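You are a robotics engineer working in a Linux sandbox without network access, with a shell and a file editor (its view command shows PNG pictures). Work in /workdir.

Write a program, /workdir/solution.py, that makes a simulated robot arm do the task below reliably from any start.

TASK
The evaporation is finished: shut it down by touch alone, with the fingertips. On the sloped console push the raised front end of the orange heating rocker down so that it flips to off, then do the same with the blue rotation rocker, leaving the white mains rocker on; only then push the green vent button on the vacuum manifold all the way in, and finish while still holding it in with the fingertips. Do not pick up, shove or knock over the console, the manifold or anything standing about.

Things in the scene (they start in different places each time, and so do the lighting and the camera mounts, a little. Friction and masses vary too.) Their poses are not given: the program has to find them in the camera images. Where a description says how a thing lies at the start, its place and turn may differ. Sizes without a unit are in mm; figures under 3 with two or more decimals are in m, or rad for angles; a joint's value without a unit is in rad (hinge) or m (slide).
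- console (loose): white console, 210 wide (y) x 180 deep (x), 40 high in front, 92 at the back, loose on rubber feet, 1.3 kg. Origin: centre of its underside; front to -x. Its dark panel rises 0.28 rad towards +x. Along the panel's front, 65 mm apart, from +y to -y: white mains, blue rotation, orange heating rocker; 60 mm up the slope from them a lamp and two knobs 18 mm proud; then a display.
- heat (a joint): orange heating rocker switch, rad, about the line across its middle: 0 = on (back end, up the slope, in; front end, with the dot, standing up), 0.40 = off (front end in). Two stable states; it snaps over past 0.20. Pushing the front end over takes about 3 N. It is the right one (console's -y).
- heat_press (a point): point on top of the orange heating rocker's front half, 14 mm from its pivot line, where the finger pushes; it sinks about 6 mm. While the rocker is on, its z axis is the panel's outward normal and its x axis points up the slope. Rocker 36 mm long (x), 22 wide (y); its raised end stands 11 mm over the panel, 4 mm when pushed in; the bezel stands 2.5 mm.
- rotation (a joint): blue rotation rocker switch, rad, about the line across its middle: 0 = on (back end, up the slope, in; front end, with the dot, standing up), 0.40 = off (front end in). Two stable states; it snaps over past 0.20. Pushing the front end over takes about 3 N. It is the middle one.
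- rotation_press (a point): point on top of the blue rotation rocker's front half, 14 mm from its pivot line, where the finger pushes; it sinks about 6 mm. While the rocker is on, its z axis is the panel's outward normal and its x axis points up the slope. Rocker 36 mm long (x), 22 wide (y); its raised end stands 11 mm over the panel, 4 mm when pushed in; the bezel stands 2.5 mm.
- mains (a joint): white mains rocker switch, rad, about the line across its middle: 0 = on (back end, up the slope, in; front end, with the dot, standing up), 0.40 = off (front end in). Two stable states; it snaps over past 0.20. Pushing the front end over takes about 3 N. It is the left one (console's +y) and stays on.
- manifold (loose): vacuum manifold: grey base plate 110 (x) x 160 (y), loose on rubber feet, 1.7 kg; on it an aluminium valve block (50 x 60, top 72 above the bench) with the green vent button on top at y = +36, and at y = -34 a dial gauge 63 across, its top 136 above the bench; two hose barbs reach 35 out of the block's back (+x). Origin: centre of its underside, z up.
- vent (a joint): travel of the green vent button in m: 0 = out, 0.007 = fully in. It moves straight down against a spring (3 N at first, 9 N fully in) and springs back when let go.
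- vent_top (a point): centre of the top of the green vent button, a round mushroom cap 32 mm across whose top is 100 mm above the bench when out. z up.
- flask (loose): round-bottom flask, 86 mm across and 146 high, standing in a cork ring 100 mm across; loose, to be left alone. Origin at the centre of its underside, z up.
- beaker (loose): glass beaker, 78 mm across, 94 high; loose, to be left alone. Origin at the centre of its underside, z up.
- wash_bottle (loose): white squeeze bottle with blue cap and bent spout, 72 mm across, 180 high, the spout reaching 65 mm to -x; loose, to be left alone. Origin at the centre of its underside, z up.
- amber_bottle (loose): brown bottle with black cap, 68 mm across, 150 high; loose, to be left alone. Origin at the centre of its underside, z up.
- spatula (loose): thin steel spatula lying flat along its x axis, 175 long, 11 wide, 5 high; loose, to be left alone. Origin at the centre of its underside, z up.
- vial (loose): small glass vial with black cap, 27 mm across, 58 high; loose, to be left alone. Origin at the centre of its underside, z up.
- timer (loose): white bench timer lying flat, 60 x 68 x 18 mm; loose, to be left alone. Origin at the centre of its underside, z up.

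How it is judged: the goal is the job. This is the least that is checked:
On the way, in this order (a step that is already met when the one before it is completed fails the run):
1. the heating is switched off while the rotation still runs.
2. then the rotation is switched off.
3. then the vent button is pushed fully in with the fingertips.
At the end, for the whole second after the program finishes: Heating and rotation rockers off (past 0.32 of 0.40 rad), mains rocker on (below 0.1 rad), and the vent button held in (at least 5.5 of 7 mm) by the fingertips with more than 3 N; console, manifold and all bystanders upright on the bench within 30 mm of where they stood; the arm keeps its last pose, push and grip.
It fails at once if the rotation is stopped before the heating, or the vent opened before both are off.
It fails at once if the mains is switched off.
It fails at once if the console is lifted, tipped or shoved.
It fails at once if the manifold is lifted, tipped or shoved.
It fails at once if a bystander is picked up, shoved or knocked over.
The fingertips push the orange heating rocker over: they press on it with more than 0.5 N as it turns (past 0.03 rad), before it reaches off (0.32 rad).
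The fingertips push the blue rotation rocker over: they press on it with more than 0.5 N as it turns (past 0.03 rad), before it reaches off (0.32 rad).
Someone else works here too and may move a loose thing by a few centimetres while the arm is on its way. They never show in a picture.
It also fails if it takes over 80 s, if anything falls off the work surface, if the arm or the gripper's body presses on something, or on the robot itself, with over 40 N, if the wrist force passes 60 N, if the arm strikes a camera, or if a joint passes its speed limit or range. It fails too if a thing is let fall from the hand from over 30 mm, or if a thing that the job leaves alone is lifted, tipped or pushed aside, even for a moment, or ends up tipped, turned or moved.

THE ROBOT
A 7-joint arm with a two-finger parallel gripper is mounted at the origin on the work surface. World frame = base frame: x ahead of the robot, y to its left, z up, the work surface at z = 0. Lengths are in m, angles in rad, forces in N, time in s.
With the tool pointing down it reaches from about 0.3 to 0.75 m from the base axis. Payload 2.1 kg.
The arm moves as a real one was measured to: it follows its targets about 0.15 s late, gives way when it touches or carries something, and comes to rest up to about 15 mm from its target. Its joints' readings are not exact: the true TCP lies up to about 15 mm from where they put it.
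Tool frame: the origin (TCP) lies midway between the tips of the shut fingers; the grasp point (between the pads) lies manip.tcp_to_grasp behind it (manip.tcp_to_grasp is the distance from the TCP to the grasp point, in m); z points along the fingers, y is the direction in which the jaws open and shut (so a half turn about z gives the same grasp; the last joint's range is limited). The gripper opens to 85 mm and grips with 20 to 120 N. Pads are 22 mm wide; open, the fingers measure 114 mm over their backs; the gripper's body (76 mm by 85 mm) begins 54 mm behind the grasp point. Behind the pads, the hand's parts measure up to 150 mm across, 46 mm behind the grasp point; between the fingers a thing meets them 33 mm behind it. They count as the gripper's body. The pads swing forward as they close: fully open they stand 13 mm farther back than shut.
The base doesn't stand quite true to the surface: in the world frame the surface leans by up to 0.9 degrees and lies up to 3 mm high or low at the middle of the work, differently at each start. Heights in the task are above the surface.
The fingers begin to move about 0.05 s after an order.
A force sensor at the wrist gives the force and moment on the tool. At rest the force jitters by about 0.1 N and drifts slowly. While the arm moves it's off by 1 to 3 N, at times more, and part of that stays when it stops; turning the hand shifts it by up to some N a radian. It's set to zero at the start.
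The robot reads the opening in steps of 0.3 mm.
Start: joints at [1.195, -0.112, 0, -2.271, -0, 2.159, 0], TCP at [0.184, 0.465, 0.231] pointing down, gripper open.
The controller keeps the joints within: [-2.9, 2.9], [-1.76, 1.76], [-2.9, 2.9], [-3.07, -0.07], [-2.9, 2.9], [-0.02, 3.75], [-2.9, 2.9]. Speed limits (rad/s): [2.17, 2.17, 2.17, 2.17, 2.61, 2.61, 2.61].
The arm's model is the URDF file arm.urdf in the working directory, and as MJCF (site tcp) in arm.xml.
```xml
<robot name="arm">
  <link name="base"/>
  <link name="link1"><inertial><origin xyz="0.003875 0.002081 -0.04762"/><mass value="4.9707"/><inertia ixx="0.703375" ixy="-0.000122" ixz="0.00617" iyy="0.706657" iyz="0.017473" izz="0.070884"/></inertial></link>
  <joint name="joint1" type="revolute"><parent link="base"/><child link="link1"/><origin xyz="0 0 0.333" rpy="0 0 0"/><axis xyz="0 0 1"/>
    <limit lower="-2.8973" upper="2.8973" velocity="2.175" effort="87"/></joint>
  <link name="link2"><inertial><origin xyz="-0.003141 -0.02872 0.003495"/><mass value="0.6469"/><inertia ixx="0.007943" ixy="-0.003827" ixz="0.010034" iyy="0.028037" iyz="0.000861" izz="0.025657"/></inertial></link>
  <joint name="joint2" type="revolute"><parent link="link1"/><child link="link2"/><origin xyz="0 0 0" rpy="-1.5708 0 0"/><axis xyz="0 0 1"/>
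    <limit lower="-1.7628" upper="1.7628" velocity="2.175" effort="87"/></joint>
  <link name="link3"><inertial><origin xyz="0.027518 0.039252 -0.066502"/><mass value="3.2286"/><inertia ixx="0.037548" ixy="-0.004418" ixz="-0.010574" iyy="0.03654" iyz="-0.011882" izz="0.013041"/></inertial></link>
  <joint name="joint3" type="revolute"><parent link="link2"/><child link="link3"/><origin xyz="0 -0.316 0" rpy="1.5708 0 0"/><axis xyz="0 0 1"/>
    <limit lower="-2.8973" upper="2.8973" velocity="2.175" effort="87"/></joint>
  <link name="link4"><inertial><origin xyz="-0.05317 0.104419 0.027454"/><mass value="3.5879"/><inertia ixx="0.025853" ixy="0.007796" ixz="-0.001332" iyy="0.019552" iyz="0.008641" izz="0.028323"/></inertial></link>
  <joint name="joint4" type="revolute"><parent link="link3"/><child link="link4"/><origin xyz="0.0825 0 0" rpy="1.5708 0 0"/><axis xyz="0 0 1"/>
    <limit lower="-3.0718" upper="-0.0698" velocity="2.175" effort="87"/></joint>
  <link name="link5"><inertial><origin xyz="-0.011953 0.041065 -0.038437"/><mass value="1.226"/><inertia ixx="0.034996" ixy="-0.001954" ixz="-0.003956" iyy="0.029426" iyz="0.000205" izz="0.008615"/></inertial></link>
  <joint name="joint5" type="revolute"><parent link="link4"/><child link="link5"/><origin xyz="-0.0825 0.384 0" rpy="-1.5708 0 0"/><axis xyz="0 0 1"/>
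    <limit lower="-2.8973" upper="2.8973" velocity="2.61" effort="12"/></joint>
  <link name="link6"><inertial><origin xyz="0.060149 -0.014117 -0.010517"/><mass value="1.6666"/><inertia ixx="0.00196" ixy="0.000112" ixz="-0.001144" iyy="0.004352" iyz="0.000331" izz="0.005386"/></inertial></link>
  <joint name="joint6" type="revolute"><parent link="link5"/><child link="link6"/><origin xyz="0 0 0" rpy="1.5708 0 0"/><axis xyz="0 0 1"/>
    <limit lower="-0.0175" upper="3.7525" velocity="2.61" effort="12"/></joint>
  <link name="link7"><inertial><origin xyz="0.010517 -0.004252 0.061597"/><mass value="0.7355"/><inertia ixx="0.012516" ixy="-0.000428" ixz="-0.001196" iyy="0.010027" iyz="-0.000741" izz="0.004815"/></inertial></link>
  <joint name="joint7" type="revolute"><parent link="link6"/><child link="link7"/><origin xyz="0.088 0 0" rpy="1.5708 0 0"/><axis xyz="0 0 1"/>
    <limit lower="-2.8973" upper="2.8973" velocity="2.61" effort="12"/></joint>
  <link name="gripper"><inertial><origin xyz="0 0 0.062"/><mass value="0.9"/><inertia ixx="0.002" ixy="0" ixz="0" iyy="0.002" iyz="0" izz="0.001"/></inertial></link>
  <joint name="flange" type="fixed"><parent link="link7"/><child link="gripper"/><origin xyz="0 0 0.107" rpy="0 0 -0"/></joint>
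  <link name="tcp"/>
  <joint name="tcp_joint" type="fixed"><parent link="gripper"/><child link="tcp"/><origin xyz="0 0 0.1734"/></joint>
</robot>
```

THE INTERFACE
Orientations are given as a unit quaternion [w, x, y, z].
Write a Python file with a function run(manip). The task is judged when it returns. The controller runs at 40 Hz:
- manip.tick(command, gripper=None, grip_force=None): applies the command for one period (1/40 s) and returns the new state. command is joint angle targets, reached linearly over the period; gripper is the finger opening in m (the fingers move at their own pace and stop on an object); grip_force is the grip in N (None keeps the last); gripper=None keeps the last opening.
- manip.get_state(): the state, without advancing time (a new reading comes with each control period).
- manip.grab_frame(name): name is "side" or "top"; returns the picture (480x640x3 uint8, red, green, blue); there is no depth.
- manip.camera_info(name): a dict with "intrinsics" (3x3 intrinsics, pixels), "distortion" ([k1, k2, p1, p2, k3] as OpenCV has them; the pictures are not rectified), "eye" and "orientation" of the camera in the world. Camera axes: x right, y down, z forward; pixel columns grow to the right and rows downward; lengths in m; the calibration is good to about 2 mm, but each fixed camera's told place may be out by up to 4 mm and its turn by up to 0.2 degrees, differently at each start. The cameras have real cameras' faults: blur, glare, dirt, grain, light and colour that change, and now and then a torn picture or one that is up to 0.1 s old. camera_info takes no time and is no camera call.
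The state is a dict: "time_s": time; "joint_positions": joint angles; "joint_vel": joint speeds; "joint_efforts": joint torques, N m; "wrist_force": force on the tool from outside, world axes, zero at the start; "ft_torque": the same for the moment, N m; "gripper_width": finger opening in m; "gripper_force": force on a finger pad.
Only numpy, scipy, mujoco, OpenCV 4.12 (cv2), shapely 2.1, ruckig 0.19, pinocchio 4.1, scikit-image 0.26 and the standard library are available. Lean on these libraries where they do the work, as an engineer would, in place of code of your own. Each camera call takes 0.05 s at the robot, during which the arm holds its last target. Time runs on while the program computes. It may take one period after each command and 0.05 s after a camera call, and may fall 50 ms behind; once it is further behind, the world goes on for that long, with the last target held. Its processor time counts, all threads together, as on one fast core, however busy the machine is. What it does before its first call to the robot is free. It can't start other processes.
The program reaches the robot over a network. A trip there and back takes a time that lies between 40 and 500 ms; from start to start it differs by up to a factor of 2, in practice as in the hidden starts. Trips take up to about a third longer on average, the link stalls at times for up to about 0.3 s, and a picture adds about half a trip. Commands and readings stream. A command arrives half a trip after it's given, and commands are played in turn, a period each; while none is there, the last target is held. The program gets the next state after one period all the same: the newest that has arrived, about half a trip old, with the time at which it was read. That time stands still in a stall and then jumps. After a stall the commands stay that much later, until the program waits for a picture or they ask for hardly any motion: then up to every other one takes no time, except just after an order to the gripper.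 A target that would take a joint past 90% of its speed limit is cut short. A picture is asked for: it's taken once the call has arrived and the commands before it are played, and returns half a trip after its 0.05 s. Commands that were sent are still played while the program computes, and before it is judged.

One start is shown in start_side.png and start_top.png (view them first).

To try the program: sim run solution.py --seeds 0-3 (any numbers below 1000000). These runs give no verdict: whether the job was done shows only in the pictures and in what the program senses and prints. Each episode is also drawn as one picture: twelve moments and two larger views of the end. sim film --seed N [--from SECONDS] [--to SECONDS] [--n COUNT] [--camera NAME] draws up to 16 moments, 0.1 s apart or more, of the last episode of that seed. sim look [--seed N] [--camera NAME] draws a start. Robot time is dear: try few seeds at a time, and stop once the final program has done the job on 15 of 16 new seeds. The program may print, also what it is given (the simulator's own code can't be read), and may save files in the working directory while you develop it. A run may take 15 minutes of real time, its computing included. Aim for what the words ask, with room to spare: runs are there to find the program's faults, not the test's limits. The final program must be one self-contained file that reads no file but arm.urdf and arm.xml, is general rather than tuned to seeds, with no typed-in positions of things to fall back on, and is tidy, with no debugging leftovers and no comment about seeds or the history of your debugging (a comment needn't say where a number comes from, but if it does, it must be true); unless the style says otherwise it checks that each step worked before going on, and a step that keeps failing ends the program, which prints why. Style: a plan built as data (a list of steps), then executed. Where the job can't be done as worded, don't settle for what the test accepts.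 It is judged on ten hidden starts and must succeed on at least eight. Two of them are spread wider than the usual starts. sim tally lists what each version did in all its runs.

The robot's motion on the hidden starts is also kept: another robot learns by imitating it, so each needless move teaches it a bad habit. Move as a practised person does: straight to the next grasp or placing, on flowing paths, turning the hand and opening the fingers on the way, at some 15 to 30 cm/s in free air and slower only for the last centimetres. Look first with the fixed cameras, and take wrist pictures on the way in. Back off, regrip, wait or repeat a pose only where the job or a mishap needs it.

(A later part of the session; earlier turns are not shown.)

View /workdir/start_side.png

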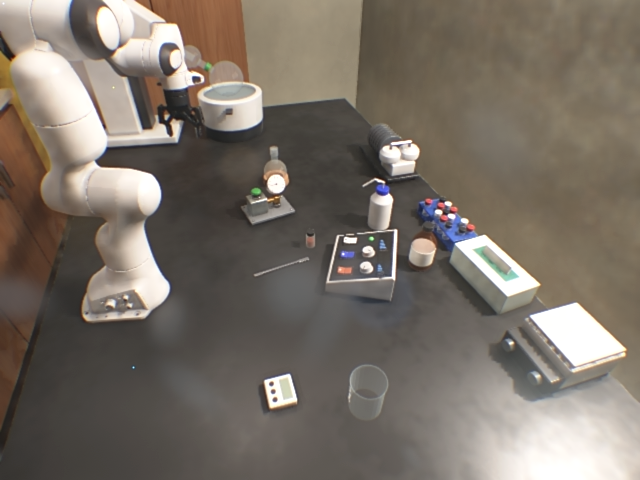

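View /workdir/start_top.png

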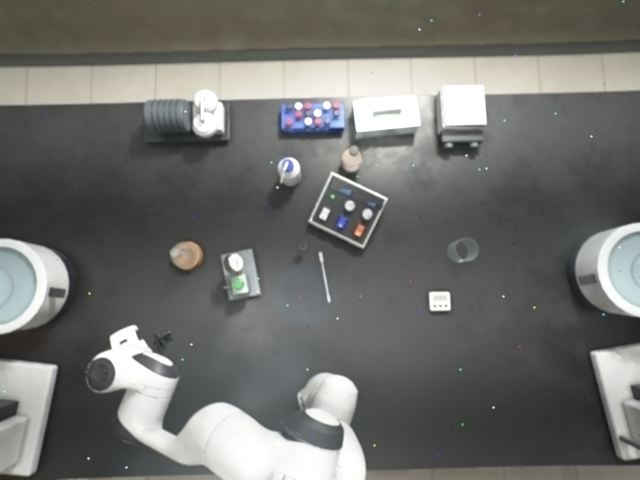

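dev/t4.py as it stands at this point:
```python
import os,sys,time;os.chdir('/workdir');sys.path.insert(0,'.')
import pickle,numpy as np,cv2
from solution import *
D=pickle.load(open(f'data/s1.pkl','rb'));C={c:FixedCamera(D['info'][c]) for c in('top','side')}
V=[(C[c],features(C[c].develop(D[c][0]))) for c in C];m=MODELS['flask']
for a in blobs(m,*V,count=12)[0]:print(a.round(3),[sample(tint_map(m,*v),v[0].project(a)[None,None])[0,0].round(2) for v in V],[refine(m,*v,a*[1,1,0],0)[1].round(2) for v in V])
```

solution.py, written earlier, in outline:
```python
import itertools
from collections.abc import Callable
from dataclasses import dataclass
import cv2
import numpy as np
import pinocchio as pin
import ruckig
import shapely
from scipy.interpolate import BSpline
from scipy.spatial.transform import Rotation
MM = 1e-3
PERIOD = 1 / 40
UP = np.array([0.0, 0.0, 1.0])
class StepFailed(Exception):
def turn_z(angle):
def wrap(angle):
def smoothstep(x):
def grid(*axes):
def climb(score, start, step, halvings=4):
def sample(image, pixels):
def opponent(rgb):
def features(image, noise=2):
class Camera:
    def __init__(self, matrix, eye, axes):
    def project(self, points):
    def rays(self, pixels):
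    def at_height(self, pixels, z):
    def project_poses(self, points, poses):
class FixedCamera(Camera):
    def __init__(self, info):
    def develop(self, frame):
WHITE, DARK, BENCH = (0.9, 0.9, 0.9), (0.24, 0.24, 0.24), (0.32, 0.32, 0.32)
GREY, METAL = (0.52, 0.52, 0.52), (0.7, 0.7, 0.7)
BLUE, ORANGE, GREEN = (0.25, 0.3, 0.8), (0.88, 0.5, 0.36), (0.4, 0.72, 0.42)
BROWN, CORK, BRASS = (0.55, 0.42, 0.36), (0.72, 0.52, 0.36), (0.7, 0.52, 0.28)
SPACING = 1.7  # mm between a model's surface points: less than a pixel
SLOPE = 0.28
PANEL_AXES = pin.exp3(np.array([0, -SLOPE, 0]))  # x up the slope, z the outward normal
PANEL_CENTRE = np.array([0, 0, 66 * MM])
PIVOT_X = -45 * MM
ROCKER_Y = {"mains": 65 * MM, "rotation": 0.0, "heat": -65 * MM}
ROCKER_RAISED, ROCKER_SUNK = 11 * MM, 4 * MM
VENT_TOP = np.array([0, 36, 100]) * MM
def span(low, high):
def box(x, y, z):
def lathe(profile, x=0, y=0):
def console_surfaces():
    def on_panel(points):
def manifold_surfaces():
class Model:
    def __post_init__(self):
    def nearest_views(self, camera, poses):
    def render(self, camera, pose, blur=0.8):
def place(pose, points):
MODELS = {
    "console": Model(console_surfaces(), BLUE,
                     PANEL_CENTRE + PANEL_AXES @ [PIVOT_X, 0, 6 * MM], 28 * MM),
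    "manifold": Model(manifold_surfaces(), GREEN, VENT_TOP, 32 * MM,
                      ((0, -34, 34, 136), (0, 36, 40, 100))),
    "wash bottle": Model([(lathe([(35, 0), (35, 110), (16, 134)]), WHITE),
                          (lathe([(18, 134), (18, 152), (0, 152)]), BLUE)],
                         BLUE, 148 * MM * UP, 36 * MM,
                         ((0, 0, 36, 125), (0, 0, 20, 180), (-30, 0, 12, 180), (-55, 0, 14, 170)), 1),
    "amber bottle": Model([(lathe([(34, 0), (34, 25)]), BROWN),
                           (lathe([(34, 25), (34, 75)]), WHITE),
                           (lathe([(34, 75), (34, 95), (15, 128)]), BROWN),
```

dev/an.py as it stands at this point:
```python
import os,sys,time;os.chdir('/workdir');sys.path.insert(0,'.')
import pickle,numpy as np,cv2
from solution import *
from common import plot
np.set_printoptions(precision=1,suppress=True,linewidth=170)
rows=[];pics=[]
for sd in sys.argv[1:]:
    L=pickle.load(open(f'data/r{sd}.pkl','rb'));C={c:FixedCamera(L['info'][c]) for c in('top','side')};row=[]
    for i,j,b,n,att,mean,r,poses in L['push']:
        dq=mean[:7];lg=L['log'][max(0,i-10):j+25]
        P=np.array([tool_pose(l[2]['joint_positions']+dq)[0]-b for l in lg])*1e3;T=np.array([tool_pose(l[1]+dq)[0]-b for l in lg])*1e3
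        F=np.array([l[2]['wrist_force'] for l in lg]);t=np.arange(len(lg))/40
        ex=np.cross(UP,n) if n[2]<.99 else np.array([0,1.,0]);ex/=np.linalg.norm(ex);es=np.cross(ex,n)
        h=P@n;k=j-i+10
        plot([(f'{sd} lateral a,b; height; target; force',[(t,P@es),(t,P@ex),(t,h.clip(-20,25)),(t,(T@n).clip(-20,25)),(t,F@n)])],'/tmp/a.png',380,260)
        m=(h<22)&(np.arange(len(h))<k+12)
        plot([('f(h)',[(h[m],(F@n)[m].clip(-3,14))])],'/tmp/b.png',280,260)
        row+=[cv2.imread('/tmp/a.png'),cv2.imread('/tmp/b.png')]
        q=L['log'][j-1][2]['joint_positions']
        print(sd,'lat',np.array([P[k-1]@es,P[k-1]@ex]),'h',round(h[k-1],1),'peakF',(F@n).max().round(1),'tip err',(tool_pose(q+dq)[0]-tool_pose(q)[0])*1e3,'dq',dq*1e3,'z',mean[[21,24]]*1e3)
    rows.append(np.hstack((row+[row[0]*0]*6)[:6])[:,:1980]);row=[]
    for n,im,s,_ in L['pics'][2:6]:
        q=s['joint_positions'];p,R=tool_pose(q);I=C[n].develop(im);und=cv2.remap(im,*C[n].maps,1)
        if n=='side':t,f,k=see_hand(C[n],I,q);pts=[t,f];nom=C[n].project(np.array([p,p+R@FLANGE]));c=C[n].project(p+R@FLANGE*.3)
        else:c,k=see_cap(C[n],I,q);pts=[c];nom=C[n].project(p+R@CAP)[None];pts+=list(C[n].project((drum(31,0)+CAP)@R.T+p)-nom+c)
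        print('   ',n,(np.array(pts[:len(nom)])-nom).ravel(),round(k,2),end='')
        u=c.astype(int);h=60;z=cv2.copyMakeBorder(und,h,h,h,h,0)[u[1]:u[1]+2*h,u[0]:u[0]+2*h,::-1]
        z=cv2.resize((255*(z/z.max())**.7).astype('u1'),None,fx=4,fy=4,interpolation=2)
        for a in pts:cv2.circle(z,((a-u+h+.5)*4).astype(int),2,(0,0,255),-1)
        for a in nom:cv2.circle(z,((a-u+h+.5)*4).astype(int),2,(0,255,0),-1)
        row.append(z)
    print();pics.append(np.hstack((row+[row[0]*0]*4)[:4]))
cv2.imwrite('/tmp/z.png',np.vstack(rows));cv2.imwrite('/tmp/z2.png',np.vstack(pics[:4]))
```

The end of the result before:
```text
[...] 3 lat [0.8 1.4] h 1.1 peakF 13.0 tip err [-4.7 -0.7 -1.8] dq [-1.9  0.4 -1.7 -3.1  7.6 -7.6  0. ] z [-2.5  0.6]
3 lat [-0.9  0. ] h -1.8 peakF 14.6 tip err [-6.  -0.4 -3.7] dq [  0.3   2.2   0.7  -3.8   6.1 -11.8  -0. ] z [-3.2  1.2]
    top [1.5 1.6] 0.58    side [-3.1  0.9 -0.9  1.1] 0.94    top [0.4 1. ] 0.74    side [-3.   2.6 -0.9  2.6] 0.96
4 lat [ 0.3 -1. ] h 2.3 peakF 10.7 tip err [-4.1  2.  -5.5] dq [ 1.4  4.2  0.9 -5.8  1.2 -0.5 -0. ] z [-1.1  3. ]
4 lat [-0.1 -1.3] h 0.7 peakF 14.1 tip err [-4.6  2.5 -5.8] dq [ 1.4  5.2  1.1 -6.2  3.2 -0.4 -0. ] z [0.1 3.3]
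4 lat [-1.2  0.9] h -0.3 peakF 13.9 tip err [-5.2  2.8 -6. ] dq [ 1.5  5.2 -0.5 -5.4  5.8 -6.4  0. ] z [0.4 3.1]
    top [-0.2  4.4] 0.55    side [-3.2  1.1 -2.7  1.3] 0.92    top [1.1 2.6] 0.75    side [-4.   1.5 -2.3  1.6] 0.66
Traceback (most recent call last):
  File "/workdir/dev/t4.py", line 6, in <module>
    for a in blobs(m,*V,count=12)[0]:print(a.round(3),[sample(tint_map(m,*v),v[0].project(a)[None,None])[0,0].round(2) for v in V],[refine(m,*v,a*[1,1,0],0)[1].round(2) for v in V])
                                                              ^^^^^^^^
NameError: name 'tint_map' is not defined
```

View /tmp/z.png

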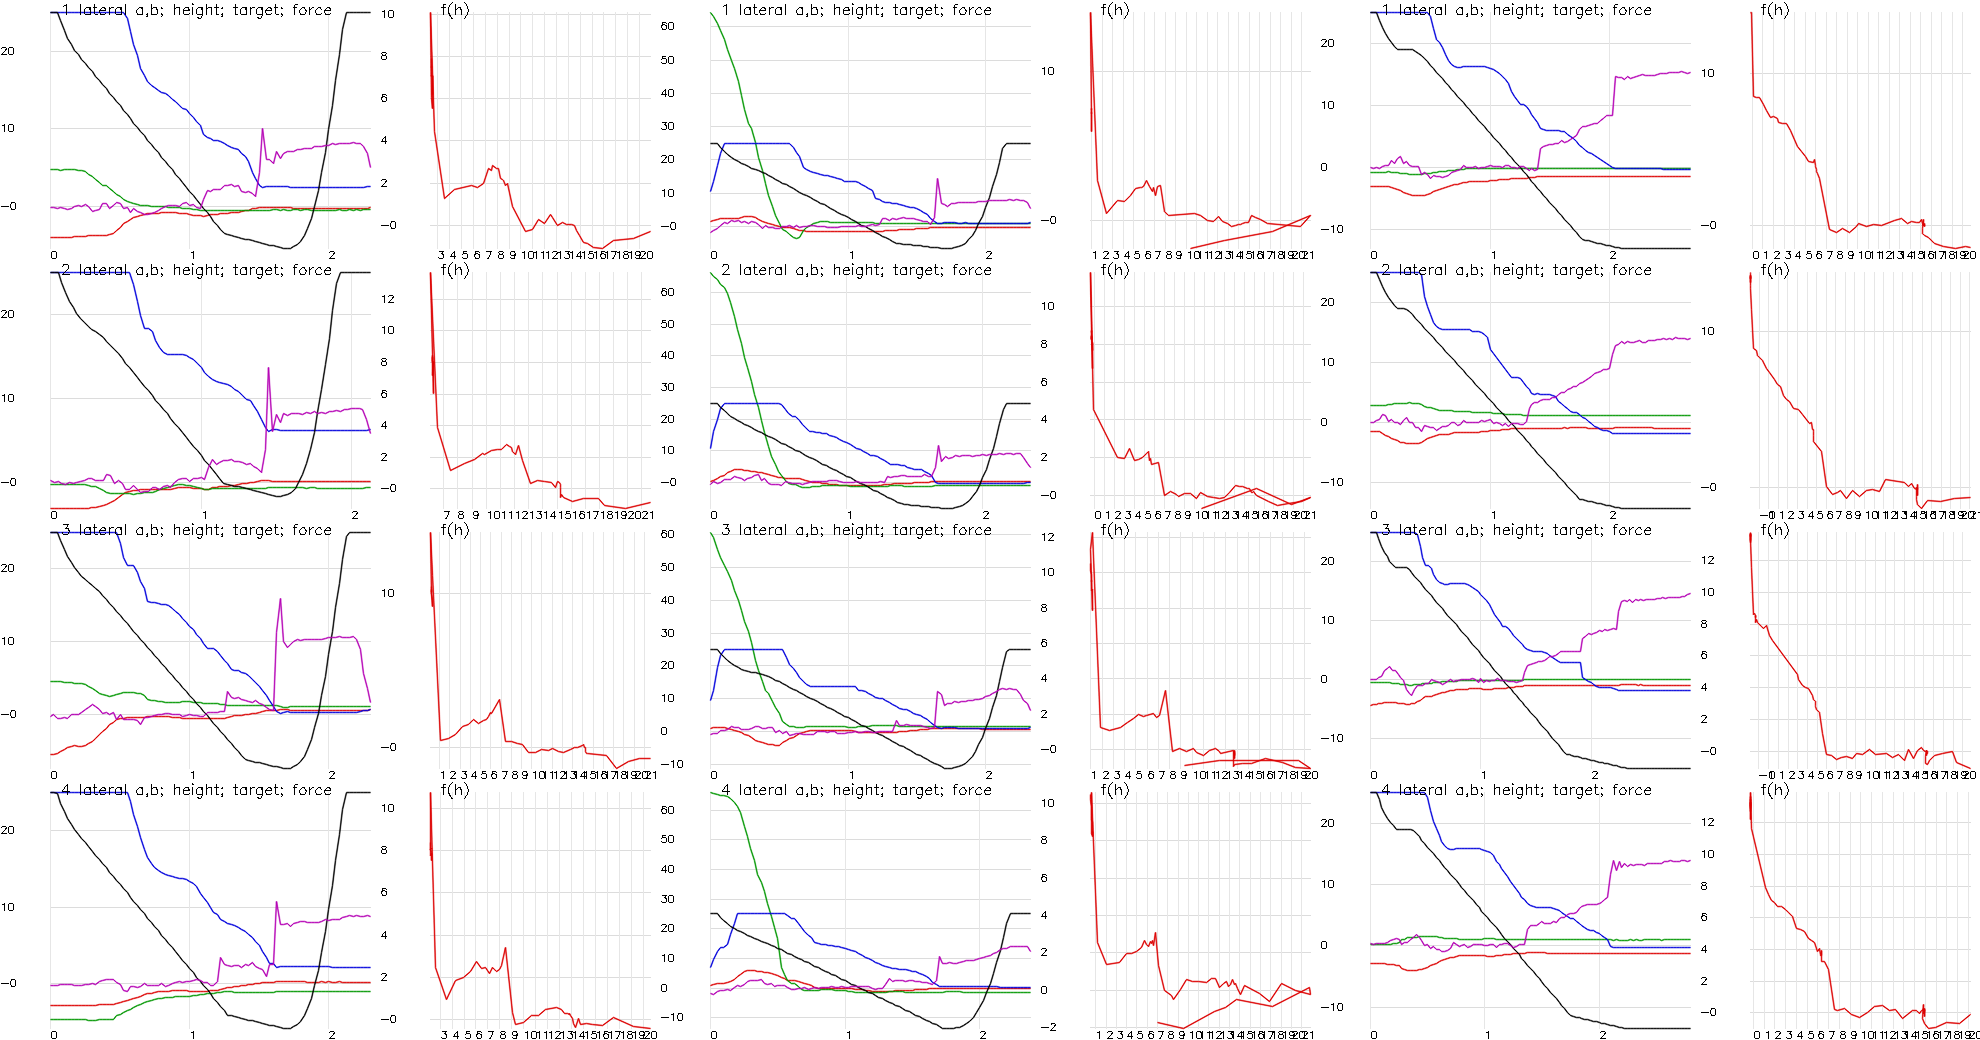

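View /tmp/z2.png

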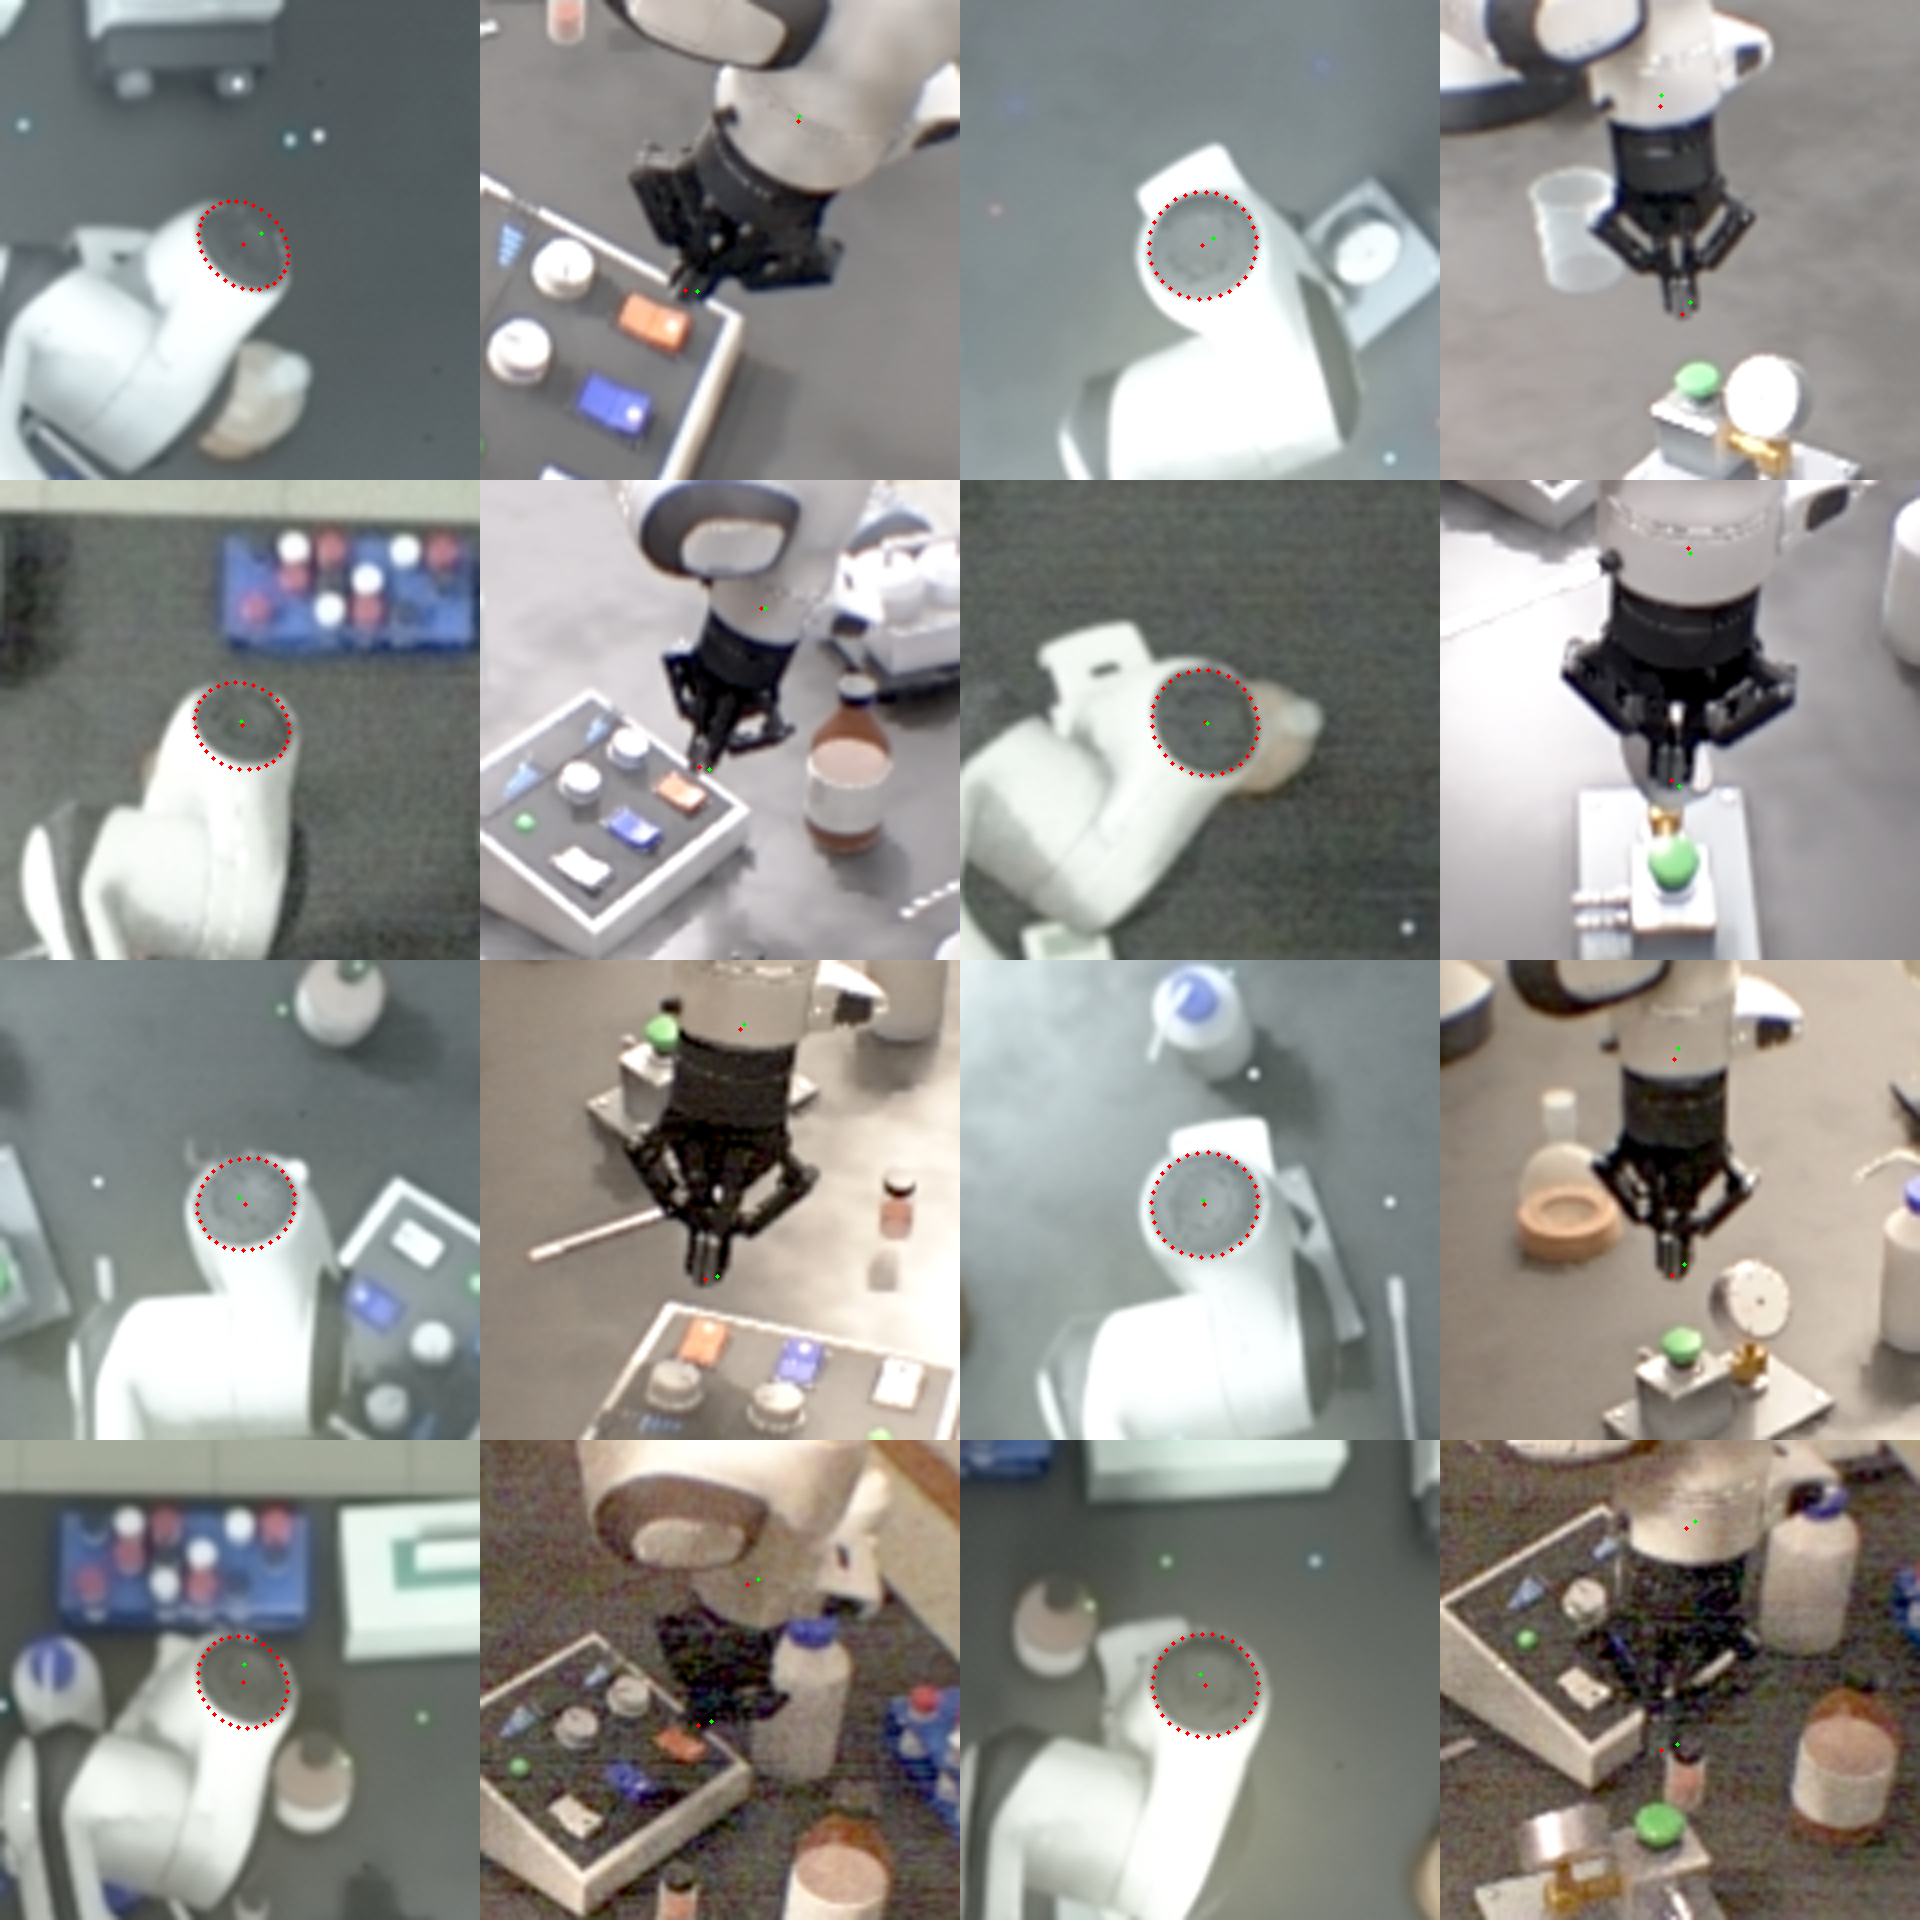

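```bash
cd /workdir; cat > dev/cal.py <<'E'
import os,sys,time,glob;os.chdir('/workdir');sys.path.insert(0,'.')
import pickle,numpy as np,cv2
import solution as S
from solution import *
from scipy.optimize import minimize
np.set_printoptions(precision=2,suppress=True,linewidth=170)
S.print=lambda *a:None
class Re:
    def __init__(s,L):s.L=L;s.i=-1
    def camera_info(s,n):return s.L['info'][n]
    def grab_frame(s,n):s.i+=1;assert s.L['pics'][s.i][0]==n;return s.L['pics'][s.i][1]
    def get_state(s):return s.L['pics'][s.i][2]
runs=[];oo=Errors.observe
for sd in sys.argv[1:]:
    L=pickle.load(open(f'data/r{sd}.pkl','rb'));O=[]
    if len(L['pics'])!=6 or len(L['push'])!=3:continue
    Errors.observe=lambda s,e,v,n:(O.append((s.rows(e),np.array(v),n)),oo(s,e,v,n))
    sc=Scene(Re(L));sc.survey();X=[np.zeros((2,3))]*4
    for name,ps in(('console',[0,1]),('manifold',[2])):
        n0=len(O);sc.recheck(name);q=L['pics'][sc.manip.i-1][2]['joint_positions'];p,R=tool_pose(q);c=sc.cameras['top']
        X+=[np.zeros((2,3))]*(len(O)-n0-1)+[np.c_[c.project(p+R@(CAP+[0,0,-MM]))-c.project(p+R@CAP),np.zeros((2,2))]]
        for k in ps:
            i,j,b,n,att,*_=L['push'][k];q=L['log'][j-1][2]['joint_positions'];a=(HEAT,ROTATION,VENT)[k].aim(sc,att)
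            sc.observe_touch(name,q,n,(tool_pose(q+sc.errors['joints'])[0]-a.bottom)@n);X.append(np.array([[0,k<2,k==2]])*MM)
    runs.append((np.vstack([o[0] for o in O]),np.concatenate([o[1] for o in O]),np.concatenate([[o[2]]*len(o[1]) for o in O]),np.vstack(X)))
def go(sp,usemean):
    P=np.diag(np.r_[sp,np.sqrt(np.diag(Errors().covariance))[7:]]**2);A=0;b=0;Z=[]
    for H,y,n,X in runs:
        W=np.linalg.inv(H@P@H.T+np.diag(n**2));D=np.c_[X,H[:,:7]*MM*usemean];A=A+D.T@W@D;b=b+D.T@W@y;Z.append((W,D,y))
    A=A+np.diag([.01]*3+[1/15**2]*7);w=np.linalg.solve(A,b)
    chi=[(y-D@w)@W@(y-D@w) for W,D,y in Z]
    print('sp',np.array(sp)*1e3,'cap,rock,vent',w[:3],'+-',np.sqrt(np.diag(np.linalg.inv(A)))[:3],'dq',w[3:],'chi',np.round(chi),len(y),'nll',round(sum(chi)-sum(np.linalg.slogdet(W)[1] for W,_,_ in Z),1))
for um in(0,1):
  for sp in([5,5,5,5,12,12,12],[5,6,5,8,20,25,12],[2,2,2,2,4,4,4]):go(np.array(sp)*MM,um)
E
python dev/cal.py 0 1 2 3 4
cat > dev/click.py <<'E'
import os,sys,time,glob;os.chdir('/workdir');sys.path.insert(0,'.')
import pickle,numpy as np
from solution import *
np.set_printoptions(precision=1,suppress=True,linewidth=170)
def st(h,f):
    s=Stroke();s.heights=list(h);s.forces=list(f);r=lambda a,b:s.resistance(a*MM,b*MM)
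    return [r(2,5)-r(9,14),r(3,6)-r(7.5,12),max(r(e-2.5,e)-r(e+1,e+4) for e in np.arange(3.5,7.1,.5))]
pos=[];nul=[]
for sd in sys.argv[1:]:
    L=pickle.load(open(f'data/r{sd}.pkl','rb'))
    for k,p in enumerate(L['push']):
        h=np.array(p[6]['heights']);f=np.array(p[6]['forces'])
        if k<2:pos.append(st(h,f))
        j=np.nonzero(h>h[-1]+7.8*MM)[0][-1];nul.append(st(h[:j+1],f[:j+1]))
print(np.array(pos).T,np.array(nul).T,sep='\n')
E
python dev/click.py 1 2 3 4
sed -i 's/\[sample(tint_map.*for v in V\],\[refine/[refine/' dev/t4.py; python dev/t4.py
```

```text
sp [ 5.  5.  5.  5. 12. 12. 12.] cap,rock,vent [-5.16 -3.18 -0.33] +- [2.2  1.32 1.29] dq [0. 0. 0. 0. 0. 0. 0.] chi [ 6. 11.  5. 14. 11.] 23 nll 23.3
sp [ 5.  6.  5.  8. 20. 25. 12.] cap,rock,vent [-6.13 -3.15 -0.13] +- [2.36 1.4  1.36] dq [0. 0. 0. 0. 0. 0. 0.] chi [ 6.  9.  4. 11.  9.] 23 nll 27.3
sp [2. 2. 2. 2. 4. 4. 4.] cap,rock,vent [-3.46 -4.27 -1.54] +- [1.98 1.19 1.19] dq [0. 0. 0. 0. 0. 0. 0.] chi [ 9. 23.  8. 22. 18.] 23 nll 36.5
sp [ 5.  5.  5.  5. 12. 12. 12.] cap,rock,vent [-5.37 -2.33  0.56] +- [2.51 1.54 1.44] dq [ -0.35   2.95   2.33  -5.36   7.32 -10.91   0.  ] chi [ 5.  8.  4. 10.  8.] 23 nll 11.2
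sp [ 5.  6.  5.  8. 20. 25. 12.] cap,rock,vent [-5.55 -2.45  0.48] +- [2.55 1.56 1.46] dq [-0.26  2.63  2.15 -5.19  5.87 -8.31  0.  ] chi [ 5.  7.  4. 10.  8.] 23 nll 22.8
sp [2. 2. 2. 2. 4. 4. 4.] cap,rock,vent [-4.87 -2.23  0.61] +- [2.41 1.52 1.42] dq [ -0.34   2.55   2.66  -6.49   8.55 -11.06   0.  ] chi [ 6.  8.  5. 11.  9.] 23 nll -4.3
[[2.2 1.6 3.  2.1 1.6 2.  2.1 1.5]
 [2.1 1.7 2.7 2.  1.8 1.9 2.2 1.9]
 [2.2 1.8 2.5 1.9 2.2 2.2 2.3 2.2]]
[[ 0.4  0.   1.4 -0.1  0.3  0.4  0.6  0.3  0.1  0.5  0.6  0.7]
 [ 0.1  0.1  1.1 -0.3  0.1  0.3  0.7  0.3  0.1  0.2  0.5  0.8]
 [ 1.1  0.3  1.3  0.5  0.3  0.6  0.8  0.6  0.1  0.5  0.6  0.8]]
[ 0.51  -0.308  0.03 ] [np.float32(0.17), np.float32(0.17)]
[0.792 0.124 0.03 ] [np.float32(0.29), np.float32(0.08)]
[ 0.541 -0.495  0.03 ] [np.float32(0.56), np.float32(0.28)]
[0.491 0.13  0.03 ] [np.float32(0.1), np.float32(0.13)]
[0.204 0.7   0.03 ] [np.float32(0.15), np.float32(0.05)]
[ 0.765 -0.125  0.03 ] [np.float32(0.28), np.float32(0.39)]
[ 0.216 -0.372  0.03 ] [np.float32(0.15), np.float32(0.07)]
[ 0.414 -0.414  0.03 ] [np.float32(0.13), np.float32(0.27)]
[0.569 0.007 0.03 ] [np.float32(0.04), np.float32(0.1)]
[0.536 0.454 0.03 ] [np.float32(0.04), np.float32(0.04)]
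[ 0.16  -0.675  0.03 ] [np.float32(0.05), np.float32(0.01)]
[ 0.422 -0.207  0.03 ] [np.float32(0.07), np.float32(0.05)]
```

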